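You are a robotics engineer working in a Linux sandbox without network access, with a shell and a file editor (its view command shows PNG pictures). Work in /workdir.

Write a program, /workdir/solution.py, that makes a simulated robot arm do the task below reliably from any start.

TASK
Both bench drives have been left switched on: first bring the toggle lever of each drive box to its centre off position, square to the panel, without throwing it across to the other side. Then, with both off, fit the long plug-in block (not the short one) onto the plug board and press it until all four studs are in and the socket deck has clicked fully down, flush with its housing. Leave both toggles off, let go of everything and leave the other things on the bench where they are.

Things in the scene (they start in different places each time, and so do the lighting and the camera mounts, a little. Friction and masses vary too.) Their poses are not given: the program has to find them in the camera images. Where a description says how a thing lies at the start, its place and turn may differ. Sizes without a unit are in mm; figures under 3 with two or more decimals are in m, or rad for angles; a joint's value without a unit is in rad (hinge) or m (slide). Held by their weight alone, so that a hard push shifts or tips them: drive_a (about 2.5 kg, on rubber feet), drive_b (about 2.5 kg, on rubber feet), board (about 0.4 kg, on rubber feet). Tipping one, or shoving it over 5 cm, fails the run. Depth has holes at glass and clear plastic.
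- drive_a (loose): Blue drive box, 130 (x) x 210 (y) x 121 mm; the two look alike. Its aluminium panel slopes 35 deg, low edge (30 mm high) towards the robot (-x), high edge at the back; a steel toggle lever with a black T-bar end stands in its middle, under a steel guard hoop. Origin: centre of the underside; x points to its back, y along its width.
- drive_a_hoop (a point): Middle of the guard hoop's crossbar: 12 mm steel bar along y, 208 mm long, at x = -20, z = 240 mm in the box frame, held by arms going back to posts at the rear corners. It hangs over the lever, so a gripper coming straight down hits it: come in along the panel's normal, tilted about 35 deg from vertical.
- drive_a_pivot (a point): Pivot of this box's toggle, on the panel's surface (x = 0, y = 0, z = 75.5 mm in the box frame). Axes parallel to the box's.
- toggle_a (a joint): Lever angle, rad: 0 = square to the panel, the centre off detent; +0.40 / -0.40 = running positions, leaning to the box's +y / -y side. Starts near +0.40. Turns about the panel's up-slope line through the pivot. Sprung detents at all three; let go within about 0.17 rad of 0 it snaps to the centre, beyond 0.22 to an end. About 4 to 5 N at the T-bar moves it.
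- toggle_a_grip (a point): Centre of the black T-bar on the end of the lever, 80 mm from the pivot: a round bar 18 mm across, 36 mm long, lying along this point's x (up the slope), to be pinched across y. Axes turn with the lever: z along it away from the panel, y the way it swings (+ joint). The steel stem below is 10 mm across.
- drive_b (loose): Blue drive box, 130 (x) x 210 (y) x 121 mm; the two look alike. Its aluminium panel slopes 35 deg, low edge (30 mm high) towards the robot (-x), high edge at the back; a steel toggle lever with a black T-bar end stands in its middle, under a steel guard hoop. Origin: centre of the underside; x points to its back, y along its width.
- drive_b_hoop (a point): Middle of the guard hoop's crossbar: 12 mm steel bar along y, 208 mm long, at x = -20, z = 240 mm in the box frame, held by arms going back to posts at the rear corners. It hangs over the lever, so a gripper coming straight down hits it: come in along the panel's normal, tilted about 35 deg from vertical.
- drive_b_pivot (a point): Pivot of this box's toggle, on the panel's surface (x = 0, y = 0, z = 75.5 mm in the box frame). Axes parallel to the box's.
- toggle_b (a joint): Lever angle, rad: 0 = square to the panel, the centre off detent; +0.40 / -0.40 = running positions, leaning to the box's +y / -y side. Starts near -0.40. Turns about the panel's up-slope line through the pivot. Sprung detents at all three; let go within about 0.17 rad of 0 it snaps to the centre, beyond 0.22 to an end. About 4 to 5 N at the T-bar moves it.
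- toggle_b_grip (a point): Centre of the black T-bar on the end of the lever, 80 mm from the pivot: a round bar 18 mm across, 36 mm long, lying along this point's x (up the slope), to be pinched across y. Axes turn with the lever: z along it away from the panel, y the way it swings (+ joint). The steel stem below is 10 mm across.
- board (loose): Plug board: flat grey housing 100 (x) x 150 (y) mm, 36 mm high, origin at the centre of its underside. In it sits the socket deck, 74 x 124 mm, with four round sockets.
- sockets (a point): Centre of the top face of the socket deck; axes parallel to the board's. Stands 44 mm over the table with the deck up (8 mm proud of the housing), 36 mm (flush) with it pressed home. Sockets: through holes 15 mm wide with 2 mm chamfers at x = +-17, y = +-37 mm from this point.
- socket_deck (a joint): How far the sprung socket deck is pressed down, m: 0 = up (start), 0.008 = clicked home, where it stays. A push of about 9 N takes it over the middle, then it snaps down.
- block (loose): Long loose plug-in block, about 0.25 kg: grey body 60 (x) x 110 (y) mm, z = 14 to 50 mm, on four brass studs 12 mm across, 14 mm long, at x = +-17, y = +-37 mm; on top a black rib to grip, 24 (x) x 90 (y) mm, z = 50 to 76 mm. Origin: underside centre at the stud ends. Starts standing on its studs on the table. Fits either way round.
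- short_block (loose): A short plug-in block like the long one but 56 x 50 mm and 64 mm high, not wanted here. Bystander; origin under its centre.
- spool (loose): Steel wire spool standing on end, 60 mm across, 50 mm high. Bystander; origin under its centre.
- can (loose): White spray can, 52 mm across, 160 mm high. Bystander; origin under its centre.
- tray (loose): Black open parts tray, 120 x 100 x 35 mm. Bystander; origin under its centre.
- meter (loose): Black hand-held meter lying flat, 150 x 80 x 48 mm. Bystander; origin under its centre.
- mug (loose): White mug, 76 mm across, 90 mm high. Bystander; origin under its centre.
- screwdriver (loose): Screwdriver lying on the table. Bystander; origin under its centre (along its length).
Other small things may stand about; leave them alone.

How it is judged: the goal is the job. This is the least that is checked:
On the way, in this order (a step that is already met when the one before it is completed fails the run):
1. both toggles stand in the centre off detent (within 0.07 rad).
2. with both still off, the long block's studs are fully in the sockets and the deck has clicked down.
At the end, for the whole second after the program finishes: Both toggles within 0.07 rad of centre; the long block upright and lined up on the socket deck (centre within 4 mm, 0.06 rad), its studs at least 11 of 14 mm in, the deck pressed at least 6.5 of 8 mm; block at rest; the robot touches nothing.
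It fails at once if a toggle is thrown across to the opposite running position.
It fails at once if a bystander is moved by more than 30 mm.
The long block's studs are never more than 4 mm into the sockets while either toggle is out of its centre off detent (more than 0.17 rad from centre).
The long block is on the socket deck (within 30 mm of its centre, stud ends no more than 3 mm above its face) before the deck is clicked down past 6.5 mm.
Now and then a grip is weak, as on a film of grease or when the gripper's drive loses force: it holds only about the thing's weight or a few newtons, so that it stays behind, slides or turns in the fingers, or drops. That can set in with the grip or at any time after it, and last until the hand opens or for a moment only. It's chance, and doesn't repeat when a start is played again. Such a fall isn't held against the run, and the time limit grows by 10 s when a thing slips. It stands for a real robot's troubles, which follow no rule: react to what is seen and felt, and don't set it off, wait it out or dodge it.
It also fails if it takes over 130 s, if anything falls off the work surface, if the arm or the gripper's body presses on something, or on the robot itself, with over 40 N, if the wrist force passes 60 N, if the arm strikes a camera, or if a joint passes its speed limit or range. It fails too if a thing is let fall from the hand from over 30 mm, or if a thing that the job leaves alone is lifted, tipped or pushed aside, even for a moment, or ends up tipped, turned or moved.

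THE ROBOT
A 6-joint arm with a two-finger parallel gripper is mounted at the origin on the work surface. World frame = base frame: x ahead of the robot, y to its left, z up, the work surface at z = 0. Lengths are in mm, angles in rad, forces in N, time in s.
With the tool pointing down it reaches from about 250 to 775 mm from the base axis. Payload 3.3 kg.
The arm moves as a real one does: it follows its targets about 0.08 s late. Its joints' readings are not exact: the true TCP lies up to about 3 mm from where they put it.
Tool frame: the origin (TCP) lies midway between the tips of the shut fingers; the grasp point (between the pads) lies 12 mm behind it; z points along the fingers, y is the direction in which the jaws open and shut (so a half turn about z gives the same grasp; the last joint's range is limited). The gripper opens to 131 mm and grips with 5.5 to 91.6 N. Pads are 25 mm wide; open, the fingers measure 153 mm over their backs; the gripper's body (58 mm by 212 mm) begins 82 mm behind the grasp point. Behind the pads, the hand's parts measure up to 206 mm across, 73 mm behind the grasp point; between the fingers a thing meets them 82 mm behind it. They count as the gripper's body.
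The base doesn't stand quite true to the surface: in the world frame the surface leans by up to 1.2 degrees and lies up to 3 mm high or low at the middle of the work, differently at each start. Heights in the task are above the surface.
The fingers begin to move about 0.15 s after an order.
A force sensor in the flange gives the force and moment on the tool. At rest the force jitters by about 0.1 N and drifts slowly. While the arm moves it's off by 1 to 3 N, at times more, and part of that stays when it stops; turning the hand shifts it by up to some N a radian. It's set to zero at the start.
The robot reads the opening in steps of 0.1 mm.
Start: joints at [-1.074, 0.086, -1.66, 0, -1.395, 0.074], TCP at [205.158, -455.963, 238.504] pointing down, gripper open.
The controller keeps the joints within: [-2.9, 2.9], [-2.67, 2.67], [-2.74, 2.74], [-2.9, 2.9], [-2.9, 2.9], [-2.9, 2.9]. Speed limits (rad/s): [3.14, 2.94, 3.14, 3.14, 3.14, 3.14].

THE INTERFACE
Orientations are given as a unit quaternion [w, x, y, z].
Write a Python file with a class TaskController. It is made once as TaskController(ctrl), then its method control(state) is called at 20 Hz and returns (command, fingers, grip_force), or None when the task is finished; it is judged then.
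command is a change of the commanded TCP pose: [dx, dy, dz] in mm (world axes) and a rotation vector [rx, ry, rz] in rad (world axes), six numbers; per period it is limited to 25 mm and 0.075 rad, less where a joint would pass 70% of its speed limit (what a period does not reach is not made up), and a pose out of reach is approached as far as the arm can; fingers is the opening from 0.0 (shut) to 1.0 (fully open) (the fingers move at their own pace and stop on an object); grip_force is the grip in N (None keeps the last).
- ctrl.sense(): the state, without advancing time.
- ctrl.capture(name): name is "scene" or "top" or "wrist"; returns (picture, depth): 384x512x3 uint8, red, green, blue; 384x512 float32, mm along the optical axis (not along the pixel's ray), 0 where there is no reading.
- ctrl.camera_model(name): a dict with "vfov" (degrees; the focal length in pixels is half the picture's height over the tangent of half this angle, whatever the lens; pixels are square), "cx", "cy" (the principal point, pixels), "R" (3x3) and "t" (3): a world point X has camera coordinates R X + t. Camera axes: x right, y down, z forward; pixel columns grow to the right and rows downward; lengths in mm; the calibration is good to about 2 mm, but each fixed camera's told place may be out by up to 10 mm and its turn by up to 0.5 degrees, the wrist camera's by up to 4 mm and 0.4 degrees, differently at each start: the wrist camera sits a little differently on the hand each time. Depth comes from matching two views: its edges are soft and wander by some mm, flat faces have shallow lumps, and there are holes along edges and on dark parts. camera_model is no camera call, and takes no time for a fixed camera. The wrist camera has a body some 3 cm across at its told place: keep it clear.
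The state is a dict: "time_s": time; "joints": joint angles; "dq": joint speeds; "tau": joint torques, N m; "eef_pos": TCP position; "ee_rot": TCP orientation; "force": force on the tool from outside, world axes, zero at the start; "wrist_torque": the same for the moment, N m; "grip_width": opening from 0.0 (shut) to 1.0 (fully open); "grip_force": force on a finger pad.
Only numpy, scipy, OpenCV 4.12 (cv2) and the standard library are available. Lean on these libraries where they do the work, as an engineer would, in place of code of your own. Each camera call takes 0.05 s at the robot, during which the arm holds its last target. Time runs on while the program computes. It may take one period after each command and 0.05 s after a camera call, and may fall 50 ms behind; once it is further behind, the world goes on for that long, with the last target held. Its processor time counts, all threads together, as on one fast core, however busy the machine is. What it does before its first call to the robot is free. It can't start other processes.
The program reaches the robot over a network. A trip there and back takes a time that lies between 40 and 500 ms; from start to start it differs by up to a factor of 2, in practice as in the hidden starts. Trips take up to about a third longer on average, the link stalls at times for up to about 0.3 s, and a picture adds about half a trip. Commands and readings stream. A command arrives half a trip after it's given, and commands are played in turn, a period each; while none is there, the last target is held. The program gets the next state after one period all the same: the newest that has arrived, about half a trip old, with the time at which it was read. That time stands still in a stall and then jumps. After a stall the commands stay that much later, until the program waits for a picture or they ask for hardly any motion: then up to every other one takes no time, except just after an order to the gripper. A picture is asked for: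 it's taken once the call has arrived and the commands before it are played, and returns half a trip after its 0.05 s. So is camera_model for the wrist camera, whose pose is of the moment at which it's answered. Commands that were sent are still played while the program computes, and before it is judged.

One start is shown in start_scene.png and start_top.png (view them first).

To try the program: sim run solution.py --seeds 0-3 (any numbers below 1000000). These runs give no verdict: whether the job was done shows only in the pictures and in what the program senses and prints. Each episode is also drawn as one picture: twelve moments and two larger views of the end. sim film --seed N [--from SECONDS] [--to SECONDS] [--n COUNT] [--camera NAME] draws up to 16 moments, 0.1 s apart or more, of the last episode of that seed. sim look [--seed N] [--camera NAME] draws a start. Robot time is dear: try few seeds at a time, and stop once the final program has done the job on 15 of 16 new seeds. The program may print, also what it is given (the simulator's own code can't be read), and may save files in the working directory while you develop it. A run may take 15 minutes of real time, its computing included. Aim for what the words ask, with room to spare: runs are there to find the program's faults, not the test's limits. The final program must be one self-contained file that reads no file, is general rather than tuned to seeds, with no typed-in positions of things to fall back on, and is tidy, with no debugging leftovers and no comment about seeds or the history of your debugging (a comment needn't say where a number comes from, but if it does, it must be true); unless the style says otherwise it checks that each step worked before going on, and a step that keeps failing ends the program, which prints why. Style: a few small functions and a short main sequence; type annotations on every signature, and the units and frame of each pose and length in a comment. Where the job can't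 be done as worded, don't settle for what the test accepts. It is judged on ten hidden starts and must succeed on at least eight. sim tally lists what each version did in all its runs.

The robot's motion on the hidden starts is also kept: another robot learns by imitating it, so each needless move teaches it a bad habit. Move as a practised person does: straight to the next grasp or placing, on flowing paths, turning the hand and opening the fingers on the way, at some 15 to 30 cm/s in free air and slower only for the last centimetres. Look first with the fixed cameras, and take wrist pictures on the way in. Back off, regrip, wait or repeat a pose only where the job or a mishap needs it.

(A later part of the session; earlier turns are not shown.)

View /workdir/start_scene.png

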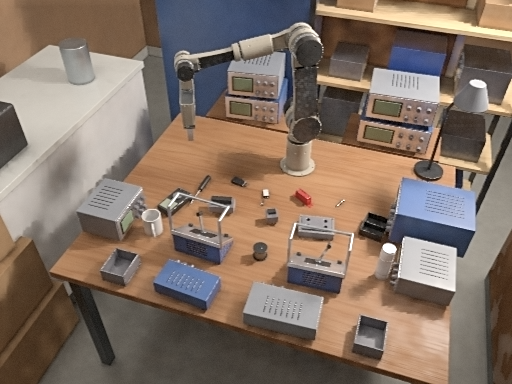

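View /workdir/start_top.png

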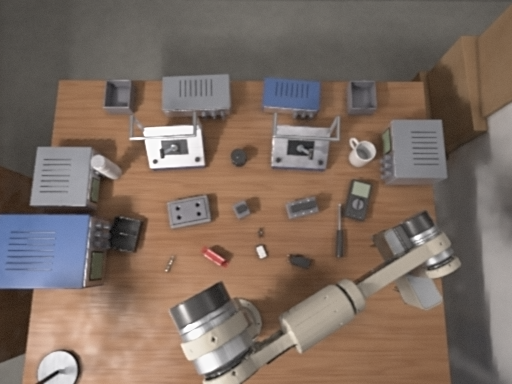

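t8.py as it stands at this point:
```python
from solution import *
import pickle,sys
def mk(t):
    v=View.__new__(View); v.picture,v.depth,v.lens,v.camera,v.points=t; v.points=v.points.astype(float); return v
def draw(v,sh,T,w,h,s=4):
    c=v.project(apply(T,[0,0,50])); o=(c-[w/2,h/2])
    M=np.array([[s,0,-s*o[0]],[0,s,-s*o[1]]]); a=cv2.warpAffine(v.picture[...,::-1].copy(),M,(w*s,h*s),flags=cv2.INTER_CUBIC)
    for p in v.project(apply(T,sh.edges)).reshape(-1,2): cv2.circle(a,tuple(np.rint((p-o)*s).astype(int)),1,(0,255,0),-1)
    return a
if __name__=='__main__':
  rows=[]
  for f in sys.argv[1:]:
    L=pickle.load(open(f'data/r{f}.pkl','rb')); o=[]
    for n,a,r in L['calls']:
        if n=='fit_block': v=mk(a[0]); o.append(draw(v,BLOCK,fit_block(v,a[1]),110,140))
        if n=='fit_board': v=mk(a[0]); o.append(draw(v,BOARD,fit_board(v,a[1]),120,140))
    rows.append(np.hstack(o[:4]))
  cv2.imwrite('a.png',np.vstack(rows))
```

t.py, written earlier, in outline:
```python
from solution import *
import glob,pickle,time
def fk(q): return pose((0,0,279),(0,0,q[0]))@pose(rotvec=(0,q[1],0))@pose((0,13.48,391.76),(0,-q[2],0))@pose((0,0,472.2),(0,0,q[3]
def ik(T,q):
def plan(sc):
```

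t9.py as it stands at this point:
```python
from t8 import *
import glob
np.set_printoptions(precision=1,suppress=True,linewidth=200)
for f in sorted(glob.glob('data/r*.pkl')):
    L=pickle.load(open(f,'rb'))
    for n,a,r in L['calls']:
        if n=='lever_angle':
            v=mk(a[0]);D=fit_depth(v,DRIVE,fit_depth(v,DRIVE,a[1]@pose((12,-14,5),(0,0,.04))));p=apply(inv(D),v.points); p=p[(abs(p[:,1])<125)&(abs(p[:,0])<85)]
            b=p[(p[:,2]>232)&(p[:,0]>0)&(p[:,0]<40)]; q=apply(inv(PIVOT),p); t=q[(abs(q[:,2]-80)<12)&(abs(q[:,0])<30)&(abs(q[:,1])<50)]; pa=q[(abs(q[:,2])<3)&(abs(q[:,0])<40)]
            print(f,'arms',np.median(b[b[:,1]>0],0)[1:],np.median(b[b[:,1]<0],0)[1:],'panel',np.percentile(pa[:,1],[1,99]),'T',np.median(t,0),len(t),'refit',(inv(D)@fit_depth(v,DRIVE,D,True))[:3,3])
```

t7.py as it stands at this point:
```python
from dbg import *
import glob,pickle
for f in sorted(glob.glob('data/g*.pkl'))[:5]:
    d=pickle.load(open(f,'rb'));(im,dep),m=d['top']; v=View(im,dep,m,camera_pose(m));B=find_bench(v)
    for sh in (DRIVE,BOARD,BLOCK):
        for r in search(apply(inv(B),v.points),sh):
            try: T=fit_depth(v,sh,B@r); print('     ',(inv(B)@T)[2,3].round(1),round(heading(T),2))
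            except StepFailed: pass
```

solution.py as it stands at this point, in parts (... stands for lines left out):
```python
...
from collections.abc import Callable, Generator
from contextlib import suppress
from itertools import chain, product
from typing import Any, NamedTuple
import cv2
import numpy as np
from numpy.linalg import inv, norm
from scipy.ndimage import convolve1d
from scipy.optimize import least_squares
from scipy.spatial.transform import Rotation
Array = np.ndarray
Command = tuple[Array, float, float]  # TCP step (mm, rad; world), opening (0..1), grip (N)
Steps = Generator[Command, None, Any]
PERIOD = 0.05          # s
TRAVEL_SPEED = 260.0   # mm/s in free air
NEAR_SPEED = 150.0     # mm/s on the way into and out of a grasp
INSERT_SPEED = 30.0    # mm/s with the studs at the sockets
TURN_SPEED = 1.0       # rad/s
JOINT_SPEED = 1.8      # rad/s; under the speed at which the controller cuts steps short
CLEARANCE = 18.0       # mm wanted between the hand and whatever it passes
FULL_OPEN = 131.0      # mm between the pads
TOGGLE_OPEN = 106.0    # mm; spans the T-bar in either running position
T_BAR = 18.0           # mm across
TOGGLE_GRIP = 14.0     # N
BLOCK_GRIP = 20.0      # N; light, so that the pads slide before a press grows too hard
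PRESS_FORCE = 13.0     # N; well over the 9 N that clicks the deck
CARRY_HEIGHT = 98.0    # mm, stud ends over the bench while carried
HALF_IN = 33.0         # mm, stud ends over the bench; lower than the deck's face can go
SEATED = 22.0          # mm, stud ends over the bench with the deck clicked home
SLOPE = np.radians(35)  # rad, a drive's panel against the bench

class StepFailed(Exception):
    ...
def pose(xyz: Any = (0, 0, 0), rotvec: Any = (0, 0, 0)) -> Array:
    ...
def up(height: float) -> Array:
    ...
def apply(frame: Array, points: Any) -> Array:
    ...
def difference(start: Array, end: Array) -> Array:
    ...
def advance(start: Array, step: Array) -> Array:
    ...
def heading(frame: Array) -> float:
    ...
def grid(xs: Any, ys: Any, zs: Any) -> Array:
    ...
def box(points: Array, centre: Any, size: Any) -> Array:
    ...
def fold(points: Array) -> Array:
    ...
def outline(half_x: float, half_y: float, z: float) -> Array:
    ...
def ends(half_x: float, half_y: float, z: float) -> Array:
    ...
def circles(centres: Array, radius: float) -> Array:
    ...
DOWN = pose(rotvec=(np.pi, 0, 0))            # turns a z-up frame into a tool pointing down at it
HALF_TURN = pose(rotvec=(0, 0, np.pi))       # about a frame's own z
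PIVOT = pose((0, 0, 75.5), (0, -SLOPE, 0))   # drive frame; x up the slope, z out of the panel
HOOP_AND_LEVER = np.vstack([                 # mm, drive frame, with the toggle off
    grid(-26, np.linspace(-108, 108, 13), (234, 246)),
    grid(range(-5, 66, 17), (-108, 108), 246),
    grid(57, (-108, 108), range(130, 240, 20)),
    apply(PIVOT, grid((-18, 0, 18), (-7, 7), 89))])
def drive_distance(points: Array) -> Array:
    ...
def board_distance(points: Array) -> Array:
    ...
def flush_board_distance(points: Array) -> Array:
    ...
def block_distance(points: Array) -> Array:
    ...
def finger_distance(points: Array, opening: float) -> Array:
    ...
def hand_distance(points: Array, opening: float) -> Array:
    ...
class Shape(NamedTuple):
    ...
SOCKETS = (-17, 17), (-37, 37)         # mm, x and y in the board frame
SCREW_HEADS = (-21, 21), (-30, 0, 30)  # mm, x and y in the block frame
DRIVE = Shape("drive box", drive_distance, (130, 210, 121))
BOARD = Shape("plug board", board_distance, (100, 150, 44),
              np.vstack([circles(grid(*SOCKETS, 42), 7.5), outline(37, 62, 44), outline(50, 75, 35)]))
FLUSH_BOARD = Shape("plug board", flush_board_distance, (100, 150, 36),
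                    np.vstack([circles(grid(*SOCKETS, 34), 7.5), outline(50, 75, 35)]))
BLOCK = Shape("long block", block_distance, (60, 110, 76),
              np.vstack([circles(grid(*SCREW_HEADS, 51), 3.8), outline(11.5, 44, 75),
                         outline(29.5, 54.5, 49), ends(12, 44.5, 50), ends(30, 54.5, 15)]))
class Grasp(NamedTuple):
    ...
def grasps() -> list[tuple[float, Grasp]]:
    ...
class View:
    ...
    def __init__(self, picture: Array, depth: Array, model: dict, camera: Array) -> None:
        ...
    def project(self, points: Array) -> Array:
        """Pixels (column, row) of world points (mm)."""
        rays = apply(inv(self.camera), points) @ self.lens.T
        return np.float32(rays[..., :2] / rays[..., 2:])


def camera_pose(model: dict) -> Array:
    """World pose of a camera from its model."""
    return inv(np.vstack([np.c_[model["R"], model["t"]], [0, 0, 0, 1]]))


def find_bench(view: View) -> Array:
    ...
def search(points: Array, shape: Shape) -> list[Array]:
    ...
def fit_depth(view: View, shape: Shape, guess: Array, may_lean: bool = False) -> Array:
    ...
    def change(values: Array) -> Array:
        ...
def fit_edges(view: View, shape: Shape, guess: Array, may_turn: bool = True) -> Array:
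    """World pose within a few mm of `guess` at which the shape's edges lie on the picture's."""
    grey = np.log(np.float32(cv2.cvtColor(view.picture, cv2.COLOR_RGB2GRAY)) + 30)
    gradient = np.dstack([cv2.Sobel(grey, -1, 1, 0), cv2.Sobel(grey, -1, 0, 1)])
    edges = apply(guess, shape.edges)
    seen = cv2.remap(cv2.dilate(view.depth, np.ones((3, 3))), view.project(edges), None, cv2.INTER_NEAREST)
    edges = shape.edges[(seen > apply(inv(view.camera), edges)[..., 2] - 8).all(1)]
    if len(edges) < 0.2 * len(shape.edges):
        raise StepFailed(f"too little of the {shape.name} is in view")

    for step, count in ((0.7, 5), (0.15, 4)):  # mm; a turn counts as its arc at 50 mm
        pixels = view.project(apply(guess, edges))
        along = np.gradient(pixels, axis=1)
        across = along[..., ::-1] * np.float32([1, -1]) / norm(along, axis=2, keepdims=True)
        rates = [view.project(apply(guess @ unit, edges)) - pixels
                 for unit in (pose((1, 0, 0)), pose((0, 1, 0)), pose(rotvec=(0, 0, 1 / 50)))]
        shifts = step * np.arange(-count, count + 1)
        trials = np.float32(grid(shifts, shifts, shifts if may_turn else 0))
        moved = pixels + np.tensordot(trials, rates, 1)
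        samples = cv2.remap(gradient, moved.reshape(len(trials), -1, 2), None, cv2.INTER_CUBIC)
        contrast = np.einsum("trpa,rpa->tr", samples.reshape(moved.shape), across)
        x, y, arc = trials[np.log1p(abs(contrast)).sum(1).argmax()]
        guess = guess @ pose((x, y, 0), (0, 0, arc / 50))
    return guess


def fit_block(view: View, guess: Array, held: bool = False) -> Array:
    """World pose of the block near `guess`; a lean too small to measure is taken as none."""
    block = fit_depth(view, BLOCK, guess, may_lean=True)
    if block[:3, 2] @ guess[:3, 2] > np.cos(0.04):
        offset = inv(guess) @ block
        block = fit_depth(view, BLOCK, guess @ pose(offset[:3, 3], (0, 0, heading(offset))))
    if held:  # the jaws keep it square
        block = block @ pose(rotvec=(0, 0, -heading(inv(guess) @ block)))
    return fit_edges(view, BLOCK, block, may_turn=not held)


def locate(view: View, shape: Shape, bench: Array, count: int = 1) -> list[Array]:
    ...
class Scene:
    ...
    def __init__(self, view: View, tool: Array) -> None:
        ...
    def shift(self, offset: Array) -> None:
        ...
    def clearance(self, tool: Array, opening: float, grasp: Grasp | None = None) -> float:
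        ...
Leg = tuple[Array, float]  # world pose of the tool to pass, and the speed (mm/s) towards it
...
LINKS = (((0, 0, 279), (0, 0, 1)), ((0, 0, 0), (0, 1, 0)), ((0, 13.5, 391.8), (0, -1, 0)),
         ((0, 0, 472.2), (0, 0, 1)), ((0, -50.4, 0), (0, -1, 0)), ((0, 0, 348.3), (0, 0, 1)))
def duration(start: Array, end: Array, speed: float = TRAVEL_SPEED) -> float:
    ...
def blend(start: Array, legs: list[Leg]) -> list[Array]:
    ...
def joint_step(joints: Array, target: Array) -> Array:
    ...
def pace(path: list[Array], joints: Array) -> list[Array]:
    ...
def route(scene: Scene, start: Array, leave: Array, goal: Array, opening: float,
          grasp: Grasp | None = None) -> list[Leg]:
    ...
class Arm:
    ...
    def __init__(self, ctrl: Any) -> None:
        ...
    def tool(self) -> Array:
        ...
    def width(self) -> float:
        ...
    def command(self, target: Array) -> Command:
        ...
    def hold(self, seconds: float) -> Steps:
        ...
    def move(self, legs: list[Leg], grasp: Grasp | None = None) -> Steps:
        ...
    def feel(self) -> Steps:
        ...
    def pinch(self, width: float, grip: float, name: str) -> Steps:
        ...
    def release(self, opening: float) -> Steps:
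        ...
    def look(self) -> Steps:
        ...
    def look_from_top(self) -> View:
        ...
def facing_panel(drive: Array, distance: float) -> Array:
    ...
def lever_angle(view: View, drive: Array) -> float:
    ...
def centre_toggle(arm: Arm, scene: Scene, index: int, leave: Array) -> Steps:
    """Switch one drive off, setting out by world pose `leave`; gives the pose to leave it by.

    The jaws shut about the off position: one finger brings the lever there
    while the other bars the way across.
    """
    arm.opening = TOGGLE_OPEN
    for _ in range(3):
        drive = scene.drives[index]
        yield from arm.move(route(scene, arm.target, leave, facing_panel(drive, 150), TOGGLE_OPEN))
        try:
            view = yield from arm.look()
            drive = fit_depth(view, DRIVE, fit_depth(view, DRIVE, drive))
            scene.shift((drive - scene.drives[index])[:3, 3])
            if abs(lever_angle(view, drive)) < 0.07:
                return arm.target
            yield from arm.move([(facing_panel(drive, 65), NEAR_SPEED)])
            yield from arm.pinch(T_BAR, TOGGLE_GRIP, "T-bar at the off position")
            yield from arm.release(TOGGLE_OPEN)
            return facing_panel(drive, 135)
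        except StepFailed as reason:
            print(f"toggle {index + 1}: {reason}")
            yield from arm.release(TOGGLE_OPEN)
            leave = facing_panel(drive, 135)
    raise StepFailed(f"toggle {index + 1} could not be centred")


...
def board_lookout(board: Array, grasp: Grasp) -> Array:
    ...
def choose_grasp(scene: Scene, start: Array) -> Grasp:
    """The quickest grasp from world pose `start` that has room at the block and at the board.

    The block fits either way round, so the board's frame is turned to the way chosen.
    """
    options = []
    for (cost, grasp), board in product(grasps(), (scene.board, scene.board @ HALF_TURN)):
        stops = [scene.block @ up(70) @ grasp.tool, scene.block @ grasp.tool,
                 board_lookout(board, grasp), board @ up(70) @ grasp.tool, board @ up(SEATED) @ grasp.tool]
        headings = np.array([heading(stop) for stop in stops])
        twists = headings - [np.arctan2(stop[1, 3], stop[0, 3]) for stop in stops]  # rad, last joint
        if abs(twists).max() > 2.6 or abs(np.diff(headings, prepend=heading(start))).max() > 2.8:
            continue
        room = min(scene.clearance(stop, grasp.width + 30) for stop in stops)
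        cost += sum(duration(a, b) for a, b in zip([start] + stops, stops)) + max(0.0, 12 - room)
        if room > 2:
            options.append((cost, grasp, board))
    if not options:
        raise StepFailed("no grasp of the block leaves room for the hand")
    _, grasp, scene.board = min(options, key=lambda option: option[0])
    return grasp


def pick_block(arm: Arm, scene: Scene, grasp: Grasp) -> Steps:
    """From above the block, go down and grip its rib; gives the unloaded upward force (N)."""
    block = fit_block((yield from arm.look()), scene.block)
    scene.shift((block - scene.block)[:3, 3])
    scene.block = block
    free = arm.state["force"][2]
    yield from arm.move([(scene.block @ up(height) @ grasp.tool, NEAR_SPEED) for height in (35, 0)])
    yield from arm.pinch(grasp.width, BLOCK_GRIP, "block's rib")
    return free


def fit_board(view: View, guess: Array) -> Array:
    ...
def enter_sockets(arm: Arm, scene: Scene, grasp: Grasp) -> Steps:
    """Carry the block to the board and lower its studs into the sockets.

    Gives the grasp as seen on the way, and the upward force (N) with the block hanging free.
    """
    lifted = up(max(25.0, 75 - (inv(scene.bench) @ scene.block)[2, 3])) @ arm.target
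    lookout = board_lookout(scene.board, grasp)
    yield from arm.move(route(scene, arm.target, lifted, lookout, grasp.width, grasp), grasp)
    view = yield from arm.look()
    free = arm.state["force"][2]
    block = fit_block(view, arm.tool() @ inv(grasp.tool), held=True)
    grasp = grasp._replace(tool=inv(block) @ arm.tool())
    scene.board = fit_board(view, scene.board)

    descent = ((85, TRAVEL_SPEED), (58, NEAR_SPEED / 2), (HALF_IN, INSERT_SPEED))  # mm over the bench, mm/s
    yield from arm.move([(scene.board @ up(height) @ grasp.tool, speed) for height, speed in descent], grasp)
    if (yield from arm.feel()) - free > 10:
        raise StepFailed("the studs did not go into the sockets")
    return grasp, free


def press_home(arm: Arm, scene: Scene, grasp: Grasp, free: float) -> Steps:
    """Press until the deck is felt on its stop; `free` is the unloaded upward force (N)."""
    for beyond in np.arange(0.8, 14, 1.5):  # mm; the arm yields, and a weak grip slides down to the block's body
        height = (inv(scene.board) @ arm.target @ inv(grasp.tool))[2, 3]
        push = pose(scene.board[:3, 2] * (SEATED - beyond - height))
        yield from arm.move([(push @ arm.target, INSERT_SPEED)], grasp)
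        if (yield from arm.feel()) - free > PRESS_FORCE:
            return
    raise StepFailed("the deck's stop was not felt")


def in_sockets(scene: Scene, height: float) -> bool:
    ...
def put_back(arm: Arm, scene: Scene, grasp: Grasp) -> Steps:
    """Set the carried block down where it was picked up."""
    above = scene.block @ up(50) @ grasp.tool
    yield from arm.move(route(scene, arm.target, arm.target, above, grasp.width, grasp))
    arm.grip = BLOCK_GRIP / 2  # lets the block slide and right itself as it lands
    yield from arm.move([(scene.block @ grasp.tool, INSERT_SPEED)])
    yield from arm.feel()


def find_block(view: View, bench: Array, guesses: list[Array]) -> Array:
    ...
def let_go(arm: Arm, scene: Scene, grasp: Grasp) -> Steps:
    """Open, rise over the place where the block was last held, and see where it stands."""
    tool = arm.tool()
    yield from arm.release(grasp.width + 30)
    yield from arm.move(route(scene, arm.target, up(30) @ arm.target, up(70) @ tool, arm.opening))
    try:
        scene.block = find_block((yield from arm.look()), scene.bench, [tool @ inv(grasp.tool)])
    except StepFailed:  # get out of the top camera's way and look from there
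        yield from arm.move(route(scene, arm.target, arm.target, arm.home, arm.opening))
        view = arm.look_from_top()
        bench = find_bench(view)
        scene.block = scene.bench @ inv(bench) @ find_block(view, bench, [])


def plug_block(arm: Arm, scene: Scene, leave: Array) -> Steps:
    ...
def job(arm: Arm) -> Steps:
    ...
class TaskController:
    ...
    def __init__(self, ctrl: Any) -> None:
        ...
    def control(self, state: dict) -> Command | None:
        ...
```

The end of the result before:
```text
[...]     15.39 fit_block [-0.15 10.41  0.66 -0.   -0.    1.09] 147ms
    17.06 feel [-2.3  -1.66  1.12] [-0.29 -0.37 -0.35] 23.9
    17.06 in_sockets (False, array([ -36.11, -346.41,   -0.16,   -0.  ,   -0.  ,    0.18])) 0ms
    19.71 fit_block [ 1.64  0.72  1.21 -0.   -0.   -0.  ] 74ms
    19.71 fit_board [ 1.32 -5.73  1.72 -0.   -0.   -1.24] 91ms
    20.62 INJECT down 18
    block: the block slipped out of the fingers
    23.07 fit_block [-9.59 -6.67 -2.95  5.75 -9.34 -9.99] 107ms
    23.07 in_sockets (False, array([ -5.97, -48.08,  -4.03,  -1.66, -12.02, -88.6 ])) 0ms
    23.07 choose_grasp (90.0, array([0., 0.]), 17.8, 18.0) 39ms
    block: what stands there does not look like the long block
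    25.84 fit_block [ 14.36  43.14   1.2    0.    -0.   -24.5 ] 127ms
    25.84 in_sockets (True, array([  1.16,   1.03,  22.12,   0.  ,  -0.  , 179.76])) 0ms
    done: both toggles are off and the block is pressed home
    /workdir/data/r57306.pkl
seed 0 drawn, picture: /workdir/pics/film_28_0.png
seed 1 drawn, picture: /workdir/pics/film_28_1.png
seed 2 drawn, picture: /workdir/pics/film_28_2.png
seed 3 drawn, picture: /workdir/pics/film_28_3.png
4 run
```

```bash
cd /workdir; mkdir -p drops; cp data/r32646.pkl data/r23057.pkl data/r57306.pkl drops/; cat > t10.py <<'E'
from t8 import *
rows=[]
for f in sys.argv[1:]:
    try: L=pickle.load(open(f,'rb'))
    except Exception as e: print(e); continue
    o=[];last=None
    for n,a,r in L['calls']:
        if n=='fit_block':
            v=mk(a[0]); im=v.picture[:280,:,::-1].copy()
            if last is not None and (last==v.camera).all(): o.pop()
            last=v.camera
            if r is not None:
                for p in v.project(apply(r,BLOCK.edges)).reshape(-1,2): cv2.circle(im,tuple(np.rint(p).astype(int)),0,(0,255,0),-1)
            o.append(im)
    o=(o[1:]+[o[0]*0]*4)[:4]; rows.append(np.hstack(o))
cv2.imwrite('a.png',np.vstack(rows))
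E
python3 t10.py drops/r32646.pkl drops/r57306.pkl; sim film --seed 2 --from 20.4 --to 24.5 --n 12 --camera wrist
```

View /workdir/a.png

```text
picture: /workdir/pics/part_0_2.png
```

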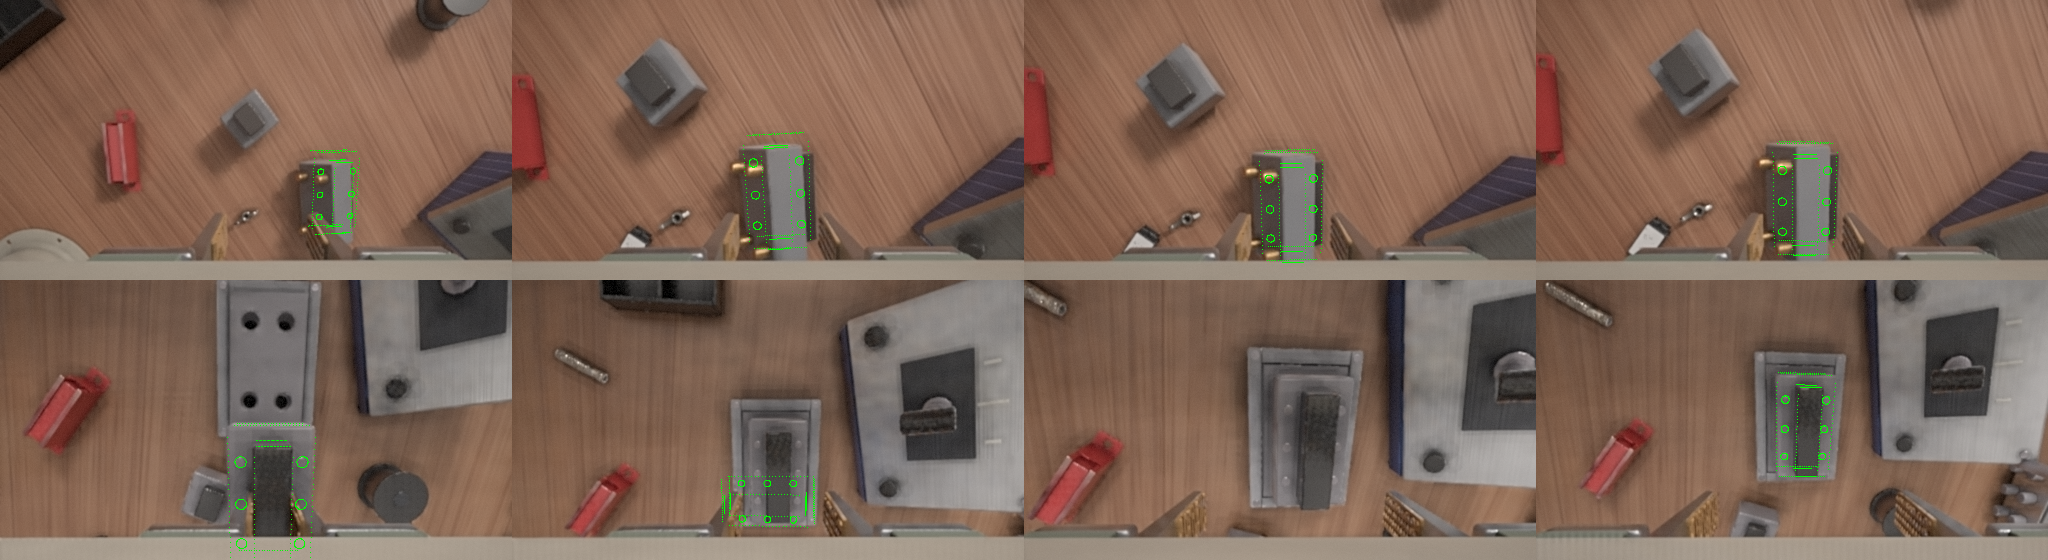

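View /workdir/pics/part_0_2.png

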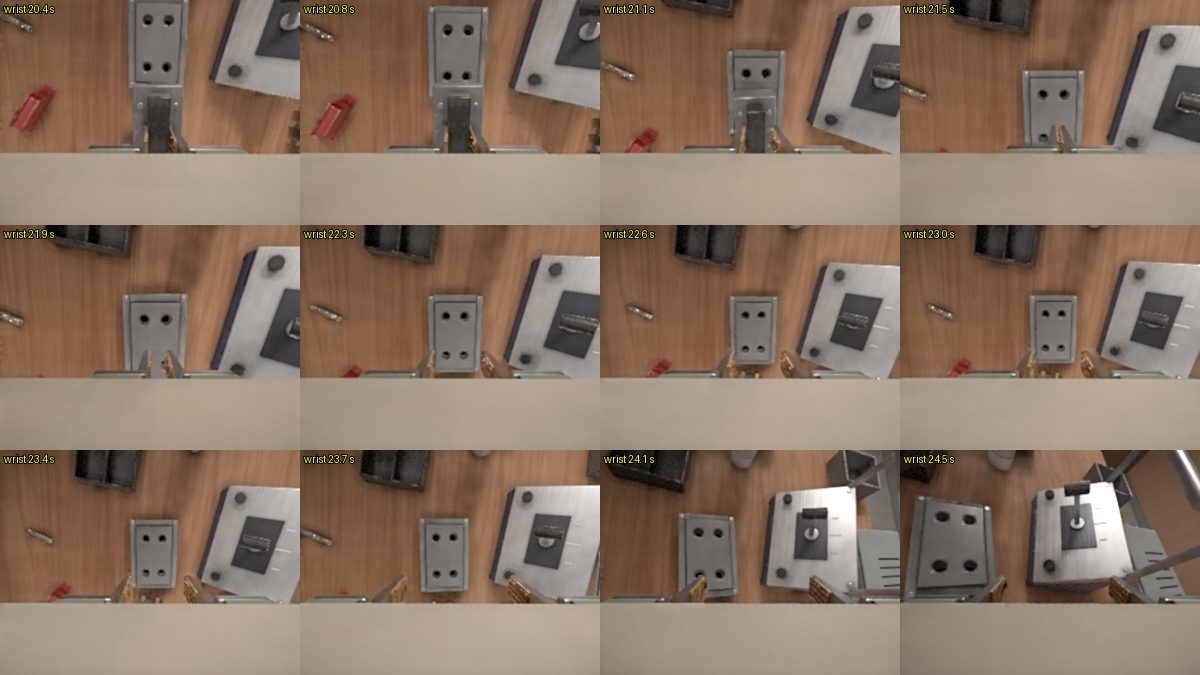

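```bash
cd /workdir; python3 - <<'E'
s=open('solution.py').read()
s=s.replace('''        return np.float32(rays[..., :2] / rays[..., 2:])
''','''        return np.float32(rays[..., :2] / rays[..., 2:])

    def depth_beyond(self, points: Array) -> Array:
        """How far (mm) the surface seen lies behind each of some rows of world points (mm)."""
        filled = np.where(self.depth > 0, self.depth, cv2.dilate(self.depth, np.ones((3, 3))))
        seen = cv2.remap(filled, self.project(points), None, cv2.INTER_NEAREST)
        return seen - apply(inv(self.camera), points)[..., 2]
''')
s=s.replace('''    edges = apply(guess, shape.edges)
    seen = cv2.remap(cv2.dilate(view.depth, np.ones((3, 3))), view.project(edges), None, cv2.INTER_NEAREST)
    edges = shape.edges[(seen > apply(inv(view.camera), edges)[..., 2] - 8).all(1)]
''','''    edges = shape.edges[(view.depth_beyond(apply(guess, shape.edges)) > -12).all(1)]
''')
s=s.replace('''def fit_block(''','''def shows_block(view: View, block: Array, share: float) -> bool:
    """Whether at least `share` of the rib's top and the shoulders beside it are seen at a world pose."""
    lines = [grid(x, np.linspace(-y, y, 9), z) for x, y, z in ((-23, 48, 50), (0, 38, 76), (23, 48, 50))]
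    gaps = view.depth_beyond(apply(block, lines))
    slack = 2 + 0.005 * norm((view.camera - block)[:3, 3])  # mm
    return bool(np.mean(abs(gaps) < slack) >= share and np.mean(gaps > slack) < 0.12)


def fit_block(''')
s=s.replace('''    return fit_edges(view, BLOCK, block, may_turn=not held)
''','''    block = fit_edges(view, BLOCK, block, may_turn=not held)
    if block[2, 2] < np.cos(0.52) or not shows_block(view, block, 0.3 if held else 0.65):
        raise StepFailed("the long block is not there with its rib up")
    return block
''')
open('solution.py','w').write(s)
E
cat > t11.py <<'E'
from t8 import *
import glob, solution
np.set_printoptions(precision=2,suppress=True,linewidth=200)
def st(v,b):
    lines = [grid(x, np.linspace(-y, y, 9), z) for x, y, z in ((-23, 48, 50), (0, 38, 76), (23, 48, 50))]
    g=v.depth_beyond(apply(b,lines)); sl=2+.005*norm((v.camera-b)[:3,3]); return '%.2f/%.2f'%(np.mean(abs(g)<sl),np.mean(g>sl))
def d(a,b): o=inv(a)@b; return np.r_[o[:3,3],(np.degrees(heading(o))+90)%180-90].round(1)
for f in sorted(glob.glob('data/r*.pkl')):
    L=pickle.load(open(f,'rb')); im,dep,m=L['top'][0]; tv=View(im,dep,m,camera_pose(m)); B=find_bench(tv); b0=locate(tv,BLOCK,B)[0]
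    try: b=find_block(tv,B,[]); print(f,'top',d(b0,b),st(tv,b))
    except StepFailed as e: print(f,'top FAIL',st(tv,b0))
    for n,a,r in L['calls']:
        if n=='fit_block' and r is not None:
            v=mk(a[0]); held=a[1][2,3]>70
            try: b=fit_block(v,a[1],held); o=f'{d(r,b)} {st(v,b)}'
            except StepFailed as e: o='FAIL '+st(v,r)
            if not held:
                try: b=find_block(v,find_bench(v),[]); o+=f'   search {d(r,b)}'
                except StepFailed: o+='   search none'
            print('   ','held' if held else '    ',o)
E
python3 t11.py
```

```text
data/r20275.pkl top [-2.2  1.2  0.  -0.7] 0.93/0.00
         [-0. -0.  0.  0.] 1.00/0.00   search [ 0.   0.3 -0.   0.1]
    held [ 0.1  0.   0.  -0.1] 0.48/0.00
         [-0.  0.  0.  0.] 0.89/0.00   search [-0.2  0.2 -0.  -0.1]
data/r23057.pkl top [ 0.  -3.   0.1  1.7] 1.00/0.00
         [-0.2  0.7 -0.   0.2] 1.00/0.00   search [-0.3  0.5 -0.   0.2]
    held [ 0.4 -1.4  0.   0.4] 0.56/0.00
         [ 0.2 -0.9  0.  -0. ] 1.00/0.00   search [-0.1 -0.8 -0.   0. ]
data/r32646.pkl top [-3.   0.8 -0.   1.9] 0.93/0.07
         [ 0. -0.  0. -0.] 1.00/0.00   search [ 0.  -0.1  0.  -0.1]
         FAIL 0.11/0.63   search none
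         FAIL 0.59/0.07   search none
         FAIL 0.44/0.22   search none
         FAIL 0.37/0.07   search none
         FAIL 0.33/0.30   search none
         FAIL 0.33/0.26   search none
         FAIL 0.33/0.33   search none
data/r38643.pkl top [-2.2  2.9 -0.3 -2.8] 0.85/0.04
         [ 0.  0. -0. -0.] 0.89/0.00   search [-0.   0.1  0.   0.1]
    held [-1.2  1.1 -0.   1.8] 0.48/0.00
         [ 0.  -0.1  0.  -0.2] 1.00/0.00   search [-0.2  0.1  0.  -0.2]
data/r39022.pkl top [1.2 3.9 0.  1.8] 1.00/0.00
         [-0.  0.  0.  0.] 0.85/0.00   search [0.1 0.2 0.  0. ]
    held [-0.1 -0.  -0.   0.3] 0.52/0.00
         [ 0.  0. -0.  0.] 1.00/0.00   search [-0.  -0.1  0.  -0. ]
data/r57306.pkl top [-0.5  4.1  0.   1.4] 0.96/0.04
         [ 0. -0.  0. -0.] 1.00/0.00   search [-0.1  0.4 -0.   0.1]
    held [-0.7 -0.   0.   0. ] 0.52/0.00
         FAIL 0.19/0.19   search [-43.3   9.2  33.2  89.1]
         [ 0.   0.1  0.  -0. ] 1.00/0.00   search [-0.3  0.5 -0.   0.1]
data/r57788.pkl top [0.4 4.1 0.  1.5] 0.96/0.04
         [ 0. -0.  0.  0.] 1.00/0.00   search [ 0.5 -0.4  0.  -0.4]
         [ 0.2  0.9 -0.7 -0. ] 1.00/0.00   search [ 0.5  1.1 -0.7  0.2]
         [ 0. -0. -0.  0.] 1.00/0.00   search [0.4 0.  0.  0. ]
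    held [ 0.   0.2 -0.   0. ] 0.52/0.00
         [ 0. -0. -0. -0.] 1.00/0.00   search [0.1 0.2 0.  0. ]
data/r83740.pkl top [-0.7  0.3 -0.   0.3] 0.93/0.04
         [-0.  -0.1  0.  -0. ] 1.00/0.00   search [-0.6  0.1  0.  -0.1]
    held [-0.   0.   0.  -0.1] 0.52/0.00
         [-0. -0. -0. -0.] 1.00/0.00   search [-0.2  0.4 -0.  -0.1]
data/r84618.pkl top [0.3 1.2 0.2 0.2] 0.96/0.04
         [0. 0. 0. 0.] 1.00/0.00   search [-0.2 -0.1  0.   0. ]
    held [ 0.   0.  -0.  -0.2] 0.67/0.00
         [-0.  0.  0.  0.] 1.00/0.00   search [-0.1  0.3  0.  -0.1]
data/r94374.pkl top FAIL 1.00/0.00
         [ 0. -0.  0. -0.] 1.00/0.00   search [-0.2  0.7  0.1  0.2]
    held [ 0.2  0.  -0.  -0.6] 0.52/0.00
         [ 0.  -0.2 -0.  -0. ] 1.00/0.00   search [ 0.5 -0.1  0.   0.1]
```

```bash
cd /workdir; python3 - <<'E'
s=open('solution.py').read()
def rep(a,b):
    global s
    assert s.count(a)==1,a
    s=s.replace(a,b)
rep("    block = fit_edges(view, BLOCK, block, may_turn=not held)\n","    if norm((view.camera - block)[:3, 3]) < 600:  # mm; near enough to tell its edges apart\n        block = fit_edges(view, BLOCK, block, may_turn=not held)\n")
rep("BLOCK_GRIP = 20.0      # N; light, so that the pads slide before a press grows too hard","CARRY_GRIP = 25.0      # N\nSEAT_GRIP = 13.0       # N; light, so that the pads slide before a press grows too hard")
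rep("grasp.width, BLOCK_GRIP,","grasp.width, CARRY_GRIP,")
rep("    arm.grip = BLOCK_GRIP / 2  # lets the block slide and right itself as it lands\n","    arm.grip = SEAT_GRIP\n")
rep("    descent = ((85,","    arm.grip = SEAT_GRIP\n    descent = ((85,")
rep("    for beyond in np.arange","    arm.grip = SEAT_GRIP\n    for beyond in np.arange")
rep('''            if abs(lever_angle(view, drive)) < 0.07:
                return arm.target
''','''            angle = abs(lever_angle(view, drive))
            if angle < 0.14:  # the only place this near where it can rest is the centre detent
                return arm.target
            if abs(angle - 0.4) > 0.14:
                raise StepFailed("the lever is not seen in any of its detents")
''')
rep("        yield from arm.move(route(scene, arm.target, arm.target, arm.home, arm.opening))","        aside = pose(arm.home[:3, 3]) @ DOWN\n        yield from arm.move(route(scene, arm.target, arm.target, aside, arm.opening))")
rep("abs(twists).max() > 2.6","abs(twists).max() > 2.5")
open('solution.py','w').write(s)
E
cat > mc.py <<'E'
from t import *
import sys,copy,re
rng=np.random.default_rng(int(sys.argv[1]))
for f in sorted(glob.glob('data/g*.pkl'))[int(sys.argv[1])::4]:
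    d=pickle.load(open(f,'rb'));(im,dep),m=d['top']; s0=Scene(View(im,dep,m,camera_pose(m)),fk(Q0))
    n=0
    while n<12:
        sc=copy.deepcopy(s0); side=-np.sign(sc.board[1,3])
        sc.block=sc.bench@pose((rng.uniform(300,550),side*rng.uniform(50,370),0),(0,0,rng.uniform(-1.6,1.6)))
        if box(apply(inv(sc.block),sc.obstacles),(0,0,0),(60,110,900)).min()<15: continue
        n+=1
        try: print(f[6:11],sc.block[:2,3].round(),plan(sc))
        except StepFailed as e: print(f,sc.block[:2,3].round(),heading(sc.block),'FAIL',e)
E
for i in 0 1 2 3; do OMP_NUM_THREADS=1 OPENBLAS_NUM_THREADS=1 python3 mc.py $i > mc$i.txt & done; wait; cat mc?.txt > mc.txt; wc -l mc.txt; grep FAIL mc.txt; echo lengthwise $(grep -c "] 90" mc.txt); grep -E "room-?[0-9] " mc.txt; grep -oE "det[0-9]+" mc.txt | sort | uniq -c | tr '\n' ' '; for q in q5 q6 q3; do grep -oE "$q -?[0-9.]+" mc.txt | sort -k2 -n | sed -n '1p;$p'; done
```

```bash
cd /workdir; cat > inj2.py <<'E'
# faults: extra press depth (as if slid), aim error, failed board view, forced top fallback, stalled toggle grip
def _k(): return int(abs(_A[0].ctrl.camera_model('top')['t'][0])*1000)%100000
_once=set()
def once(n):
    if n in _once: return False
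    _once.add(n); print('INJECT',n); return True
_fb=fit_board
def fit_board(v,g):
    r=_fb(v,g)
    if _k()==32646 and once('aim'): return r@pose((5,0,0))
    if _k()==23057 and once('blind'): raise StepFailed('injected')
    return r
_fk=fit_block
def fit_block(v,g,held=False):
    r=_fk(v,g,held=held)
    if held and _k()==57788 and once('slid'): return r@up(5)
    return r
_fd=find_block
def find_block(*a):
    if _k()==23057 and once('lost'): raise StepFailed('injected')
    return _fd(*a)
_st={'s':0}
def HOOK(arm,c):
    if _k()==57788:
        if c[1]==0 and _st['s']<2: _st['s']=1; return c[0],76/131,c[2]
        if _st['s']==1: _st['s']=2
    return c
E
cat solution.py devtail.py inj2.py > devinj.py; sim run devinj.py --seeds 0-2 | grep -v "route (array(\[ *-\?0\., *-\?0\., *-\?0\.\])"
```

```text
144 mc.txt
data/g23057.pkl [ 537. -150.] -0.2453748414284238 FAIL no grasp of the block leaves room for the hand
data/g38643.pkl [533. 116.] 0.4162761180016923 FAIL no grasp of the block leaves room for the hand
data/g38643.pkl [518. 138.] 0.1977570588414098 FAIL no grasp of the block leaves room for the hand
lengthwise 13
82500 [ 445. -112.] 90.0 0 2.6s js0.27 det0 room18 | 2.8s js0.81 det60 room18 | 2.4s js0.43 det0 room18 | 2.2s js0.27 det0 room7 q5 -0.61 q6 1.45 q3 -2.28
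57306 [ 549. -128.] 90.0 0 2.1s js0.18 det0 room18 | 3.0s js0.21 det0 room18 | 2.7s js0.16 det0 room18 | 2.5s js0.18 det0 room8 q5 -0.37 q6 0.61 q3 -2.27
    496 det0      26 det29      27 det30       1 det42       1 det59      12 det60       1 det67 q5 -0.62
q5 -0.37
q6 0.59
q6 2.54
q3 -2.34
q3 -2.13
```

```text
seed 0: ran (30.93 s, 0.36 s of it while the program computed)
  peaks (forces smoothed over 0.04 s; joint_speed as a share of its limit): {'wrist_N': 26.74, 'joint_speed': 0.42}
  printed:
    3.88 lever_angle -0.35 3ms
    5.82 feel [-4.44 -2.58 -2.05] [-0.16  0.25 -0.25] 76.0
    toggle 1: the fingers stopped 76.0 mm apart, not on the T-bar at the off position
    8.11 lever_angle -0.354 3ms
    10.09 feel [-7.83 -0.11 -1.32] [ 1.4  -1.37  0.61] 17.6
    13.97 lever_angle 0.415 7ms
    15.92 feel [-6.2  -1.33 -1.39] [0.69 0.8  0.91] 17.6
    16.12 choose_grasp (24.0, array([0., 0.]), 18.0, 18.0) 38ms
    19.17 fit_block [4.52 5.15 4.45 0.   0.   1.21] 131ms
    20.59 feel [-2.5  -0.78 -1.84] [-0.66 -0.13 -1.  ] 23.9
    20.59 in_sockets (False, array([  64.71, -360.13,    0.41,   -0.  ,    0.  ,   54.51])) 0ms
    24.19 fit_block [-1.92 -0.1   1.22 -0.   -0.    0.  ] 71ms
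    INJECT slid
    24.19 fit_board [-1.55 -2.47 -1.84 -0.   -0.   -0.06] 103ms
    26.88 feel [0.26 3.95 2.27] [ 0.49 -0.17  0.69] 23.9
    27.95 feel [-5.47 -1.93 26.01] [0.26 0.18 2.68] 23.9
    29.40 fit_block [-1.27  0.68 -0.24 -0.   -0.   -0.01] 158ms
    29.40 in_sockets (True, array([-0.99,  0.82, 23.64, -0.04, -0.  ,  0.  ])) 0ms
    done: both toggles are off and the block is pressed home
    /workdir/data/r57788.pkl
seed 1: ran (39.74 s, 0.38 s of it while the program computed)
  peaks (forces smoothed over 0.04 s; joint_speed as a share of its limit): {'wrist_N': 23.55, 'joint_speed': 0.55}
  printed:
    4.41 lever_angle 0.39 4ms
    6.45 feel [-0.71  2.11 -3.27] [ 0.43  0.07 -0.37] 17.6
    10.93 lever_angle -0.381 4ms
    13.18 feel [-1.55  1.25  2.27] [-0.19 -1.01 -0.77] 17.6
    13.38 choose_grasp (24.0, array([0., 0.]), 18.0, 18.0) 17ms
    17.52 fit_block [-3.13  1.16  6.14  0.    0.    0.81] 145ms
    19.16 feel [0.03 4.19 0.35] [-0.11 -0.21 -0.29] 23.9
    19.16 in_sockets (False, array([  81.48, -620.36,    1.42,   -0.  ,    0.  ,  -46.  ])) 2ms
    23.04 fit_block [-1.24  1.15  0.66 -0.    0.   -0.  ] 67ms
    23.04 fit_board [ 4.17 -5.44 -2.92 -0.   -0.    0.04] 122ms
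    INJECT aim
    25.83 feel [-4.66  1.89 23.37] [0.84 0.37 3.17] 23.9
    block: the studs did not go into the sockets
    27.52 fit_block [-2.01  0.33  1.35  0.    0.    0.29] 201ms
    27.52 in_sockets (False, array([ 0.05, -0.17, 36.88,  0.16, -0.1 ,  0.27])) 0ms
    27.52 choose_grasp (24.0, array([0., 0.]), 18.0, 11.0) 31ms
    28.72 fit_block [ 0.77  1.35  1.12 -0.   -0.   -0.2 ] 115ms
    30.46 feel [-1.71  5.53  1.5 ] [ 0.24 -0.57  0.17] 23.8
    30.46 in_sockets (False, array([ 0.05, -0.17, 36.88,  0.16, -0.1 ,  0.06])) 1ms
    32.49 fit_block [-1.3  -0.09 -1.51 -0.   -0.    0.  ] 96ms
    32.49 fit_board [-6.16 -2.44 -1.74 -0.    0.    0.2 ] 71ms
    35.28 feel [-2.52  6.8  -1.25] [-0.04 -0.02  0.45] 23.9
    36.47 feel [-4.81  4.33 21.58] [ 0.34 -0.1   1.69] 23.9
    38.15 fit_block [-0.5  -0.67  0.65 -0.    0.    0.03] 173ms
    38.15 in_sockets (True, array([-0.17, -0.65, 23.55,  0.07, -0.01,  0.01])) 0ms
    done: both toggles are off and the block is pressed home
    /workdir/data/r32646.pkl
seed 2: ran (42.64 s, 0.44 s of it while the program computed)
  peaks (forces smoothed over 0.04 s; joint_speed as a share of its limit): {'wrist_N': 23.0, 'joint_speed': 0.47}
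  printed:
    3.72 lever_angle -0.362 3ms
    5.85 feel [-2.81  2.76  2.6 ] [ 1.05 -1.01  0.5 ] 17.6
    9.78 lever_angle 0.39 5ms
    11.70 feel [-1.46  0.59  0.46] [1.4  1.56 0.76] 17.6
    11.90 choose_grasp (24.0, array([0., 0.]), 18.0, 18.0) 43ms
    15.38 fit_block [-1.94  0.11  1.28  0.   -0.    0.91] 159ms
    17.02 feel [-0.74  0.52  1.38] [-0.14 -0.51 -0.24] 23.9
    17.02 in_sockets (False, array([ -53.72, -389.23,    0.93,   -0.  ,   -0.  ,  -64.39])) 0ms
    20.05 fit_block [ 1.51  2.17  0.76 -0.    0.   -0.  ] 47ms
    20.05 fit_board [ 5.05  1.28  0.67 -0.   -0.   -1.11] 71ms
    INJECT blind
    block: injected
    20.05 route (array([-0., -0., 30.]), 18.0) 28ms
    24.68 feel [-0.51  1.19 -1.23] [ 0.1  -0.19  0.41] 23.9
    INJECT lost
    28.16 fit_block [-0.37  4.68  0.75  0.    0.   -5.71] 91ms
    28.16 in_sockets (False, array([ -52.11, -392.11,    0.94,    0.  ,   -0.  ,  -65.07])) 0ms
    28.16 choose_grasp (24.0, array([0., 0.]), 18.0, 18.0) 51ms
    31.43 fit_block [-1.89  1.68  0.52  0.    0.    0.17] 111ms
    33.01 feel [-0.49  0.97 -0.83] [-0.04 -0.13 -0.35] 23.9
    33.01 in_sockets (False, array([ -52.11, -392.11,    0.94,    0.  ,   -0.  ,  -64.9 ])) 0ms
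    36.04 fit_block [ 1.88 -0.31  0.3  -0.    0.   -0.  ] 72ms
    36.04 fit_board [ 4.26 -1.44  0.15 -0.   -0.   -1.16] 97ms
    38.67 feel [-2.77  0.9  -1.4 ] [ 0.11 -0.42  0.42] 23.9
    39.69 feel [-4.11 -2.83 22.68] [ 0.16 -0.41  0.98] 23.9
    41.12 fit_block [-0.81 -0.01  0.16  0.   -0.    0.06] 151ms
    41.12 in_sockets (True, array([-0.65, -0.37, 22.35,  0.04, -0.01,  0.03])) 0ms
    done: both toggles are off and the block is pressed home
    /workdir/data/r23057.pkl
seed 0 drawn, picture: /workdir/pics/film_31_0.png
seed 1 drawn, picture: /workdir/pics/film_31_1.png
seed 2 drawn, picture: /workdir/pics/film_31_2.png
3 run
```

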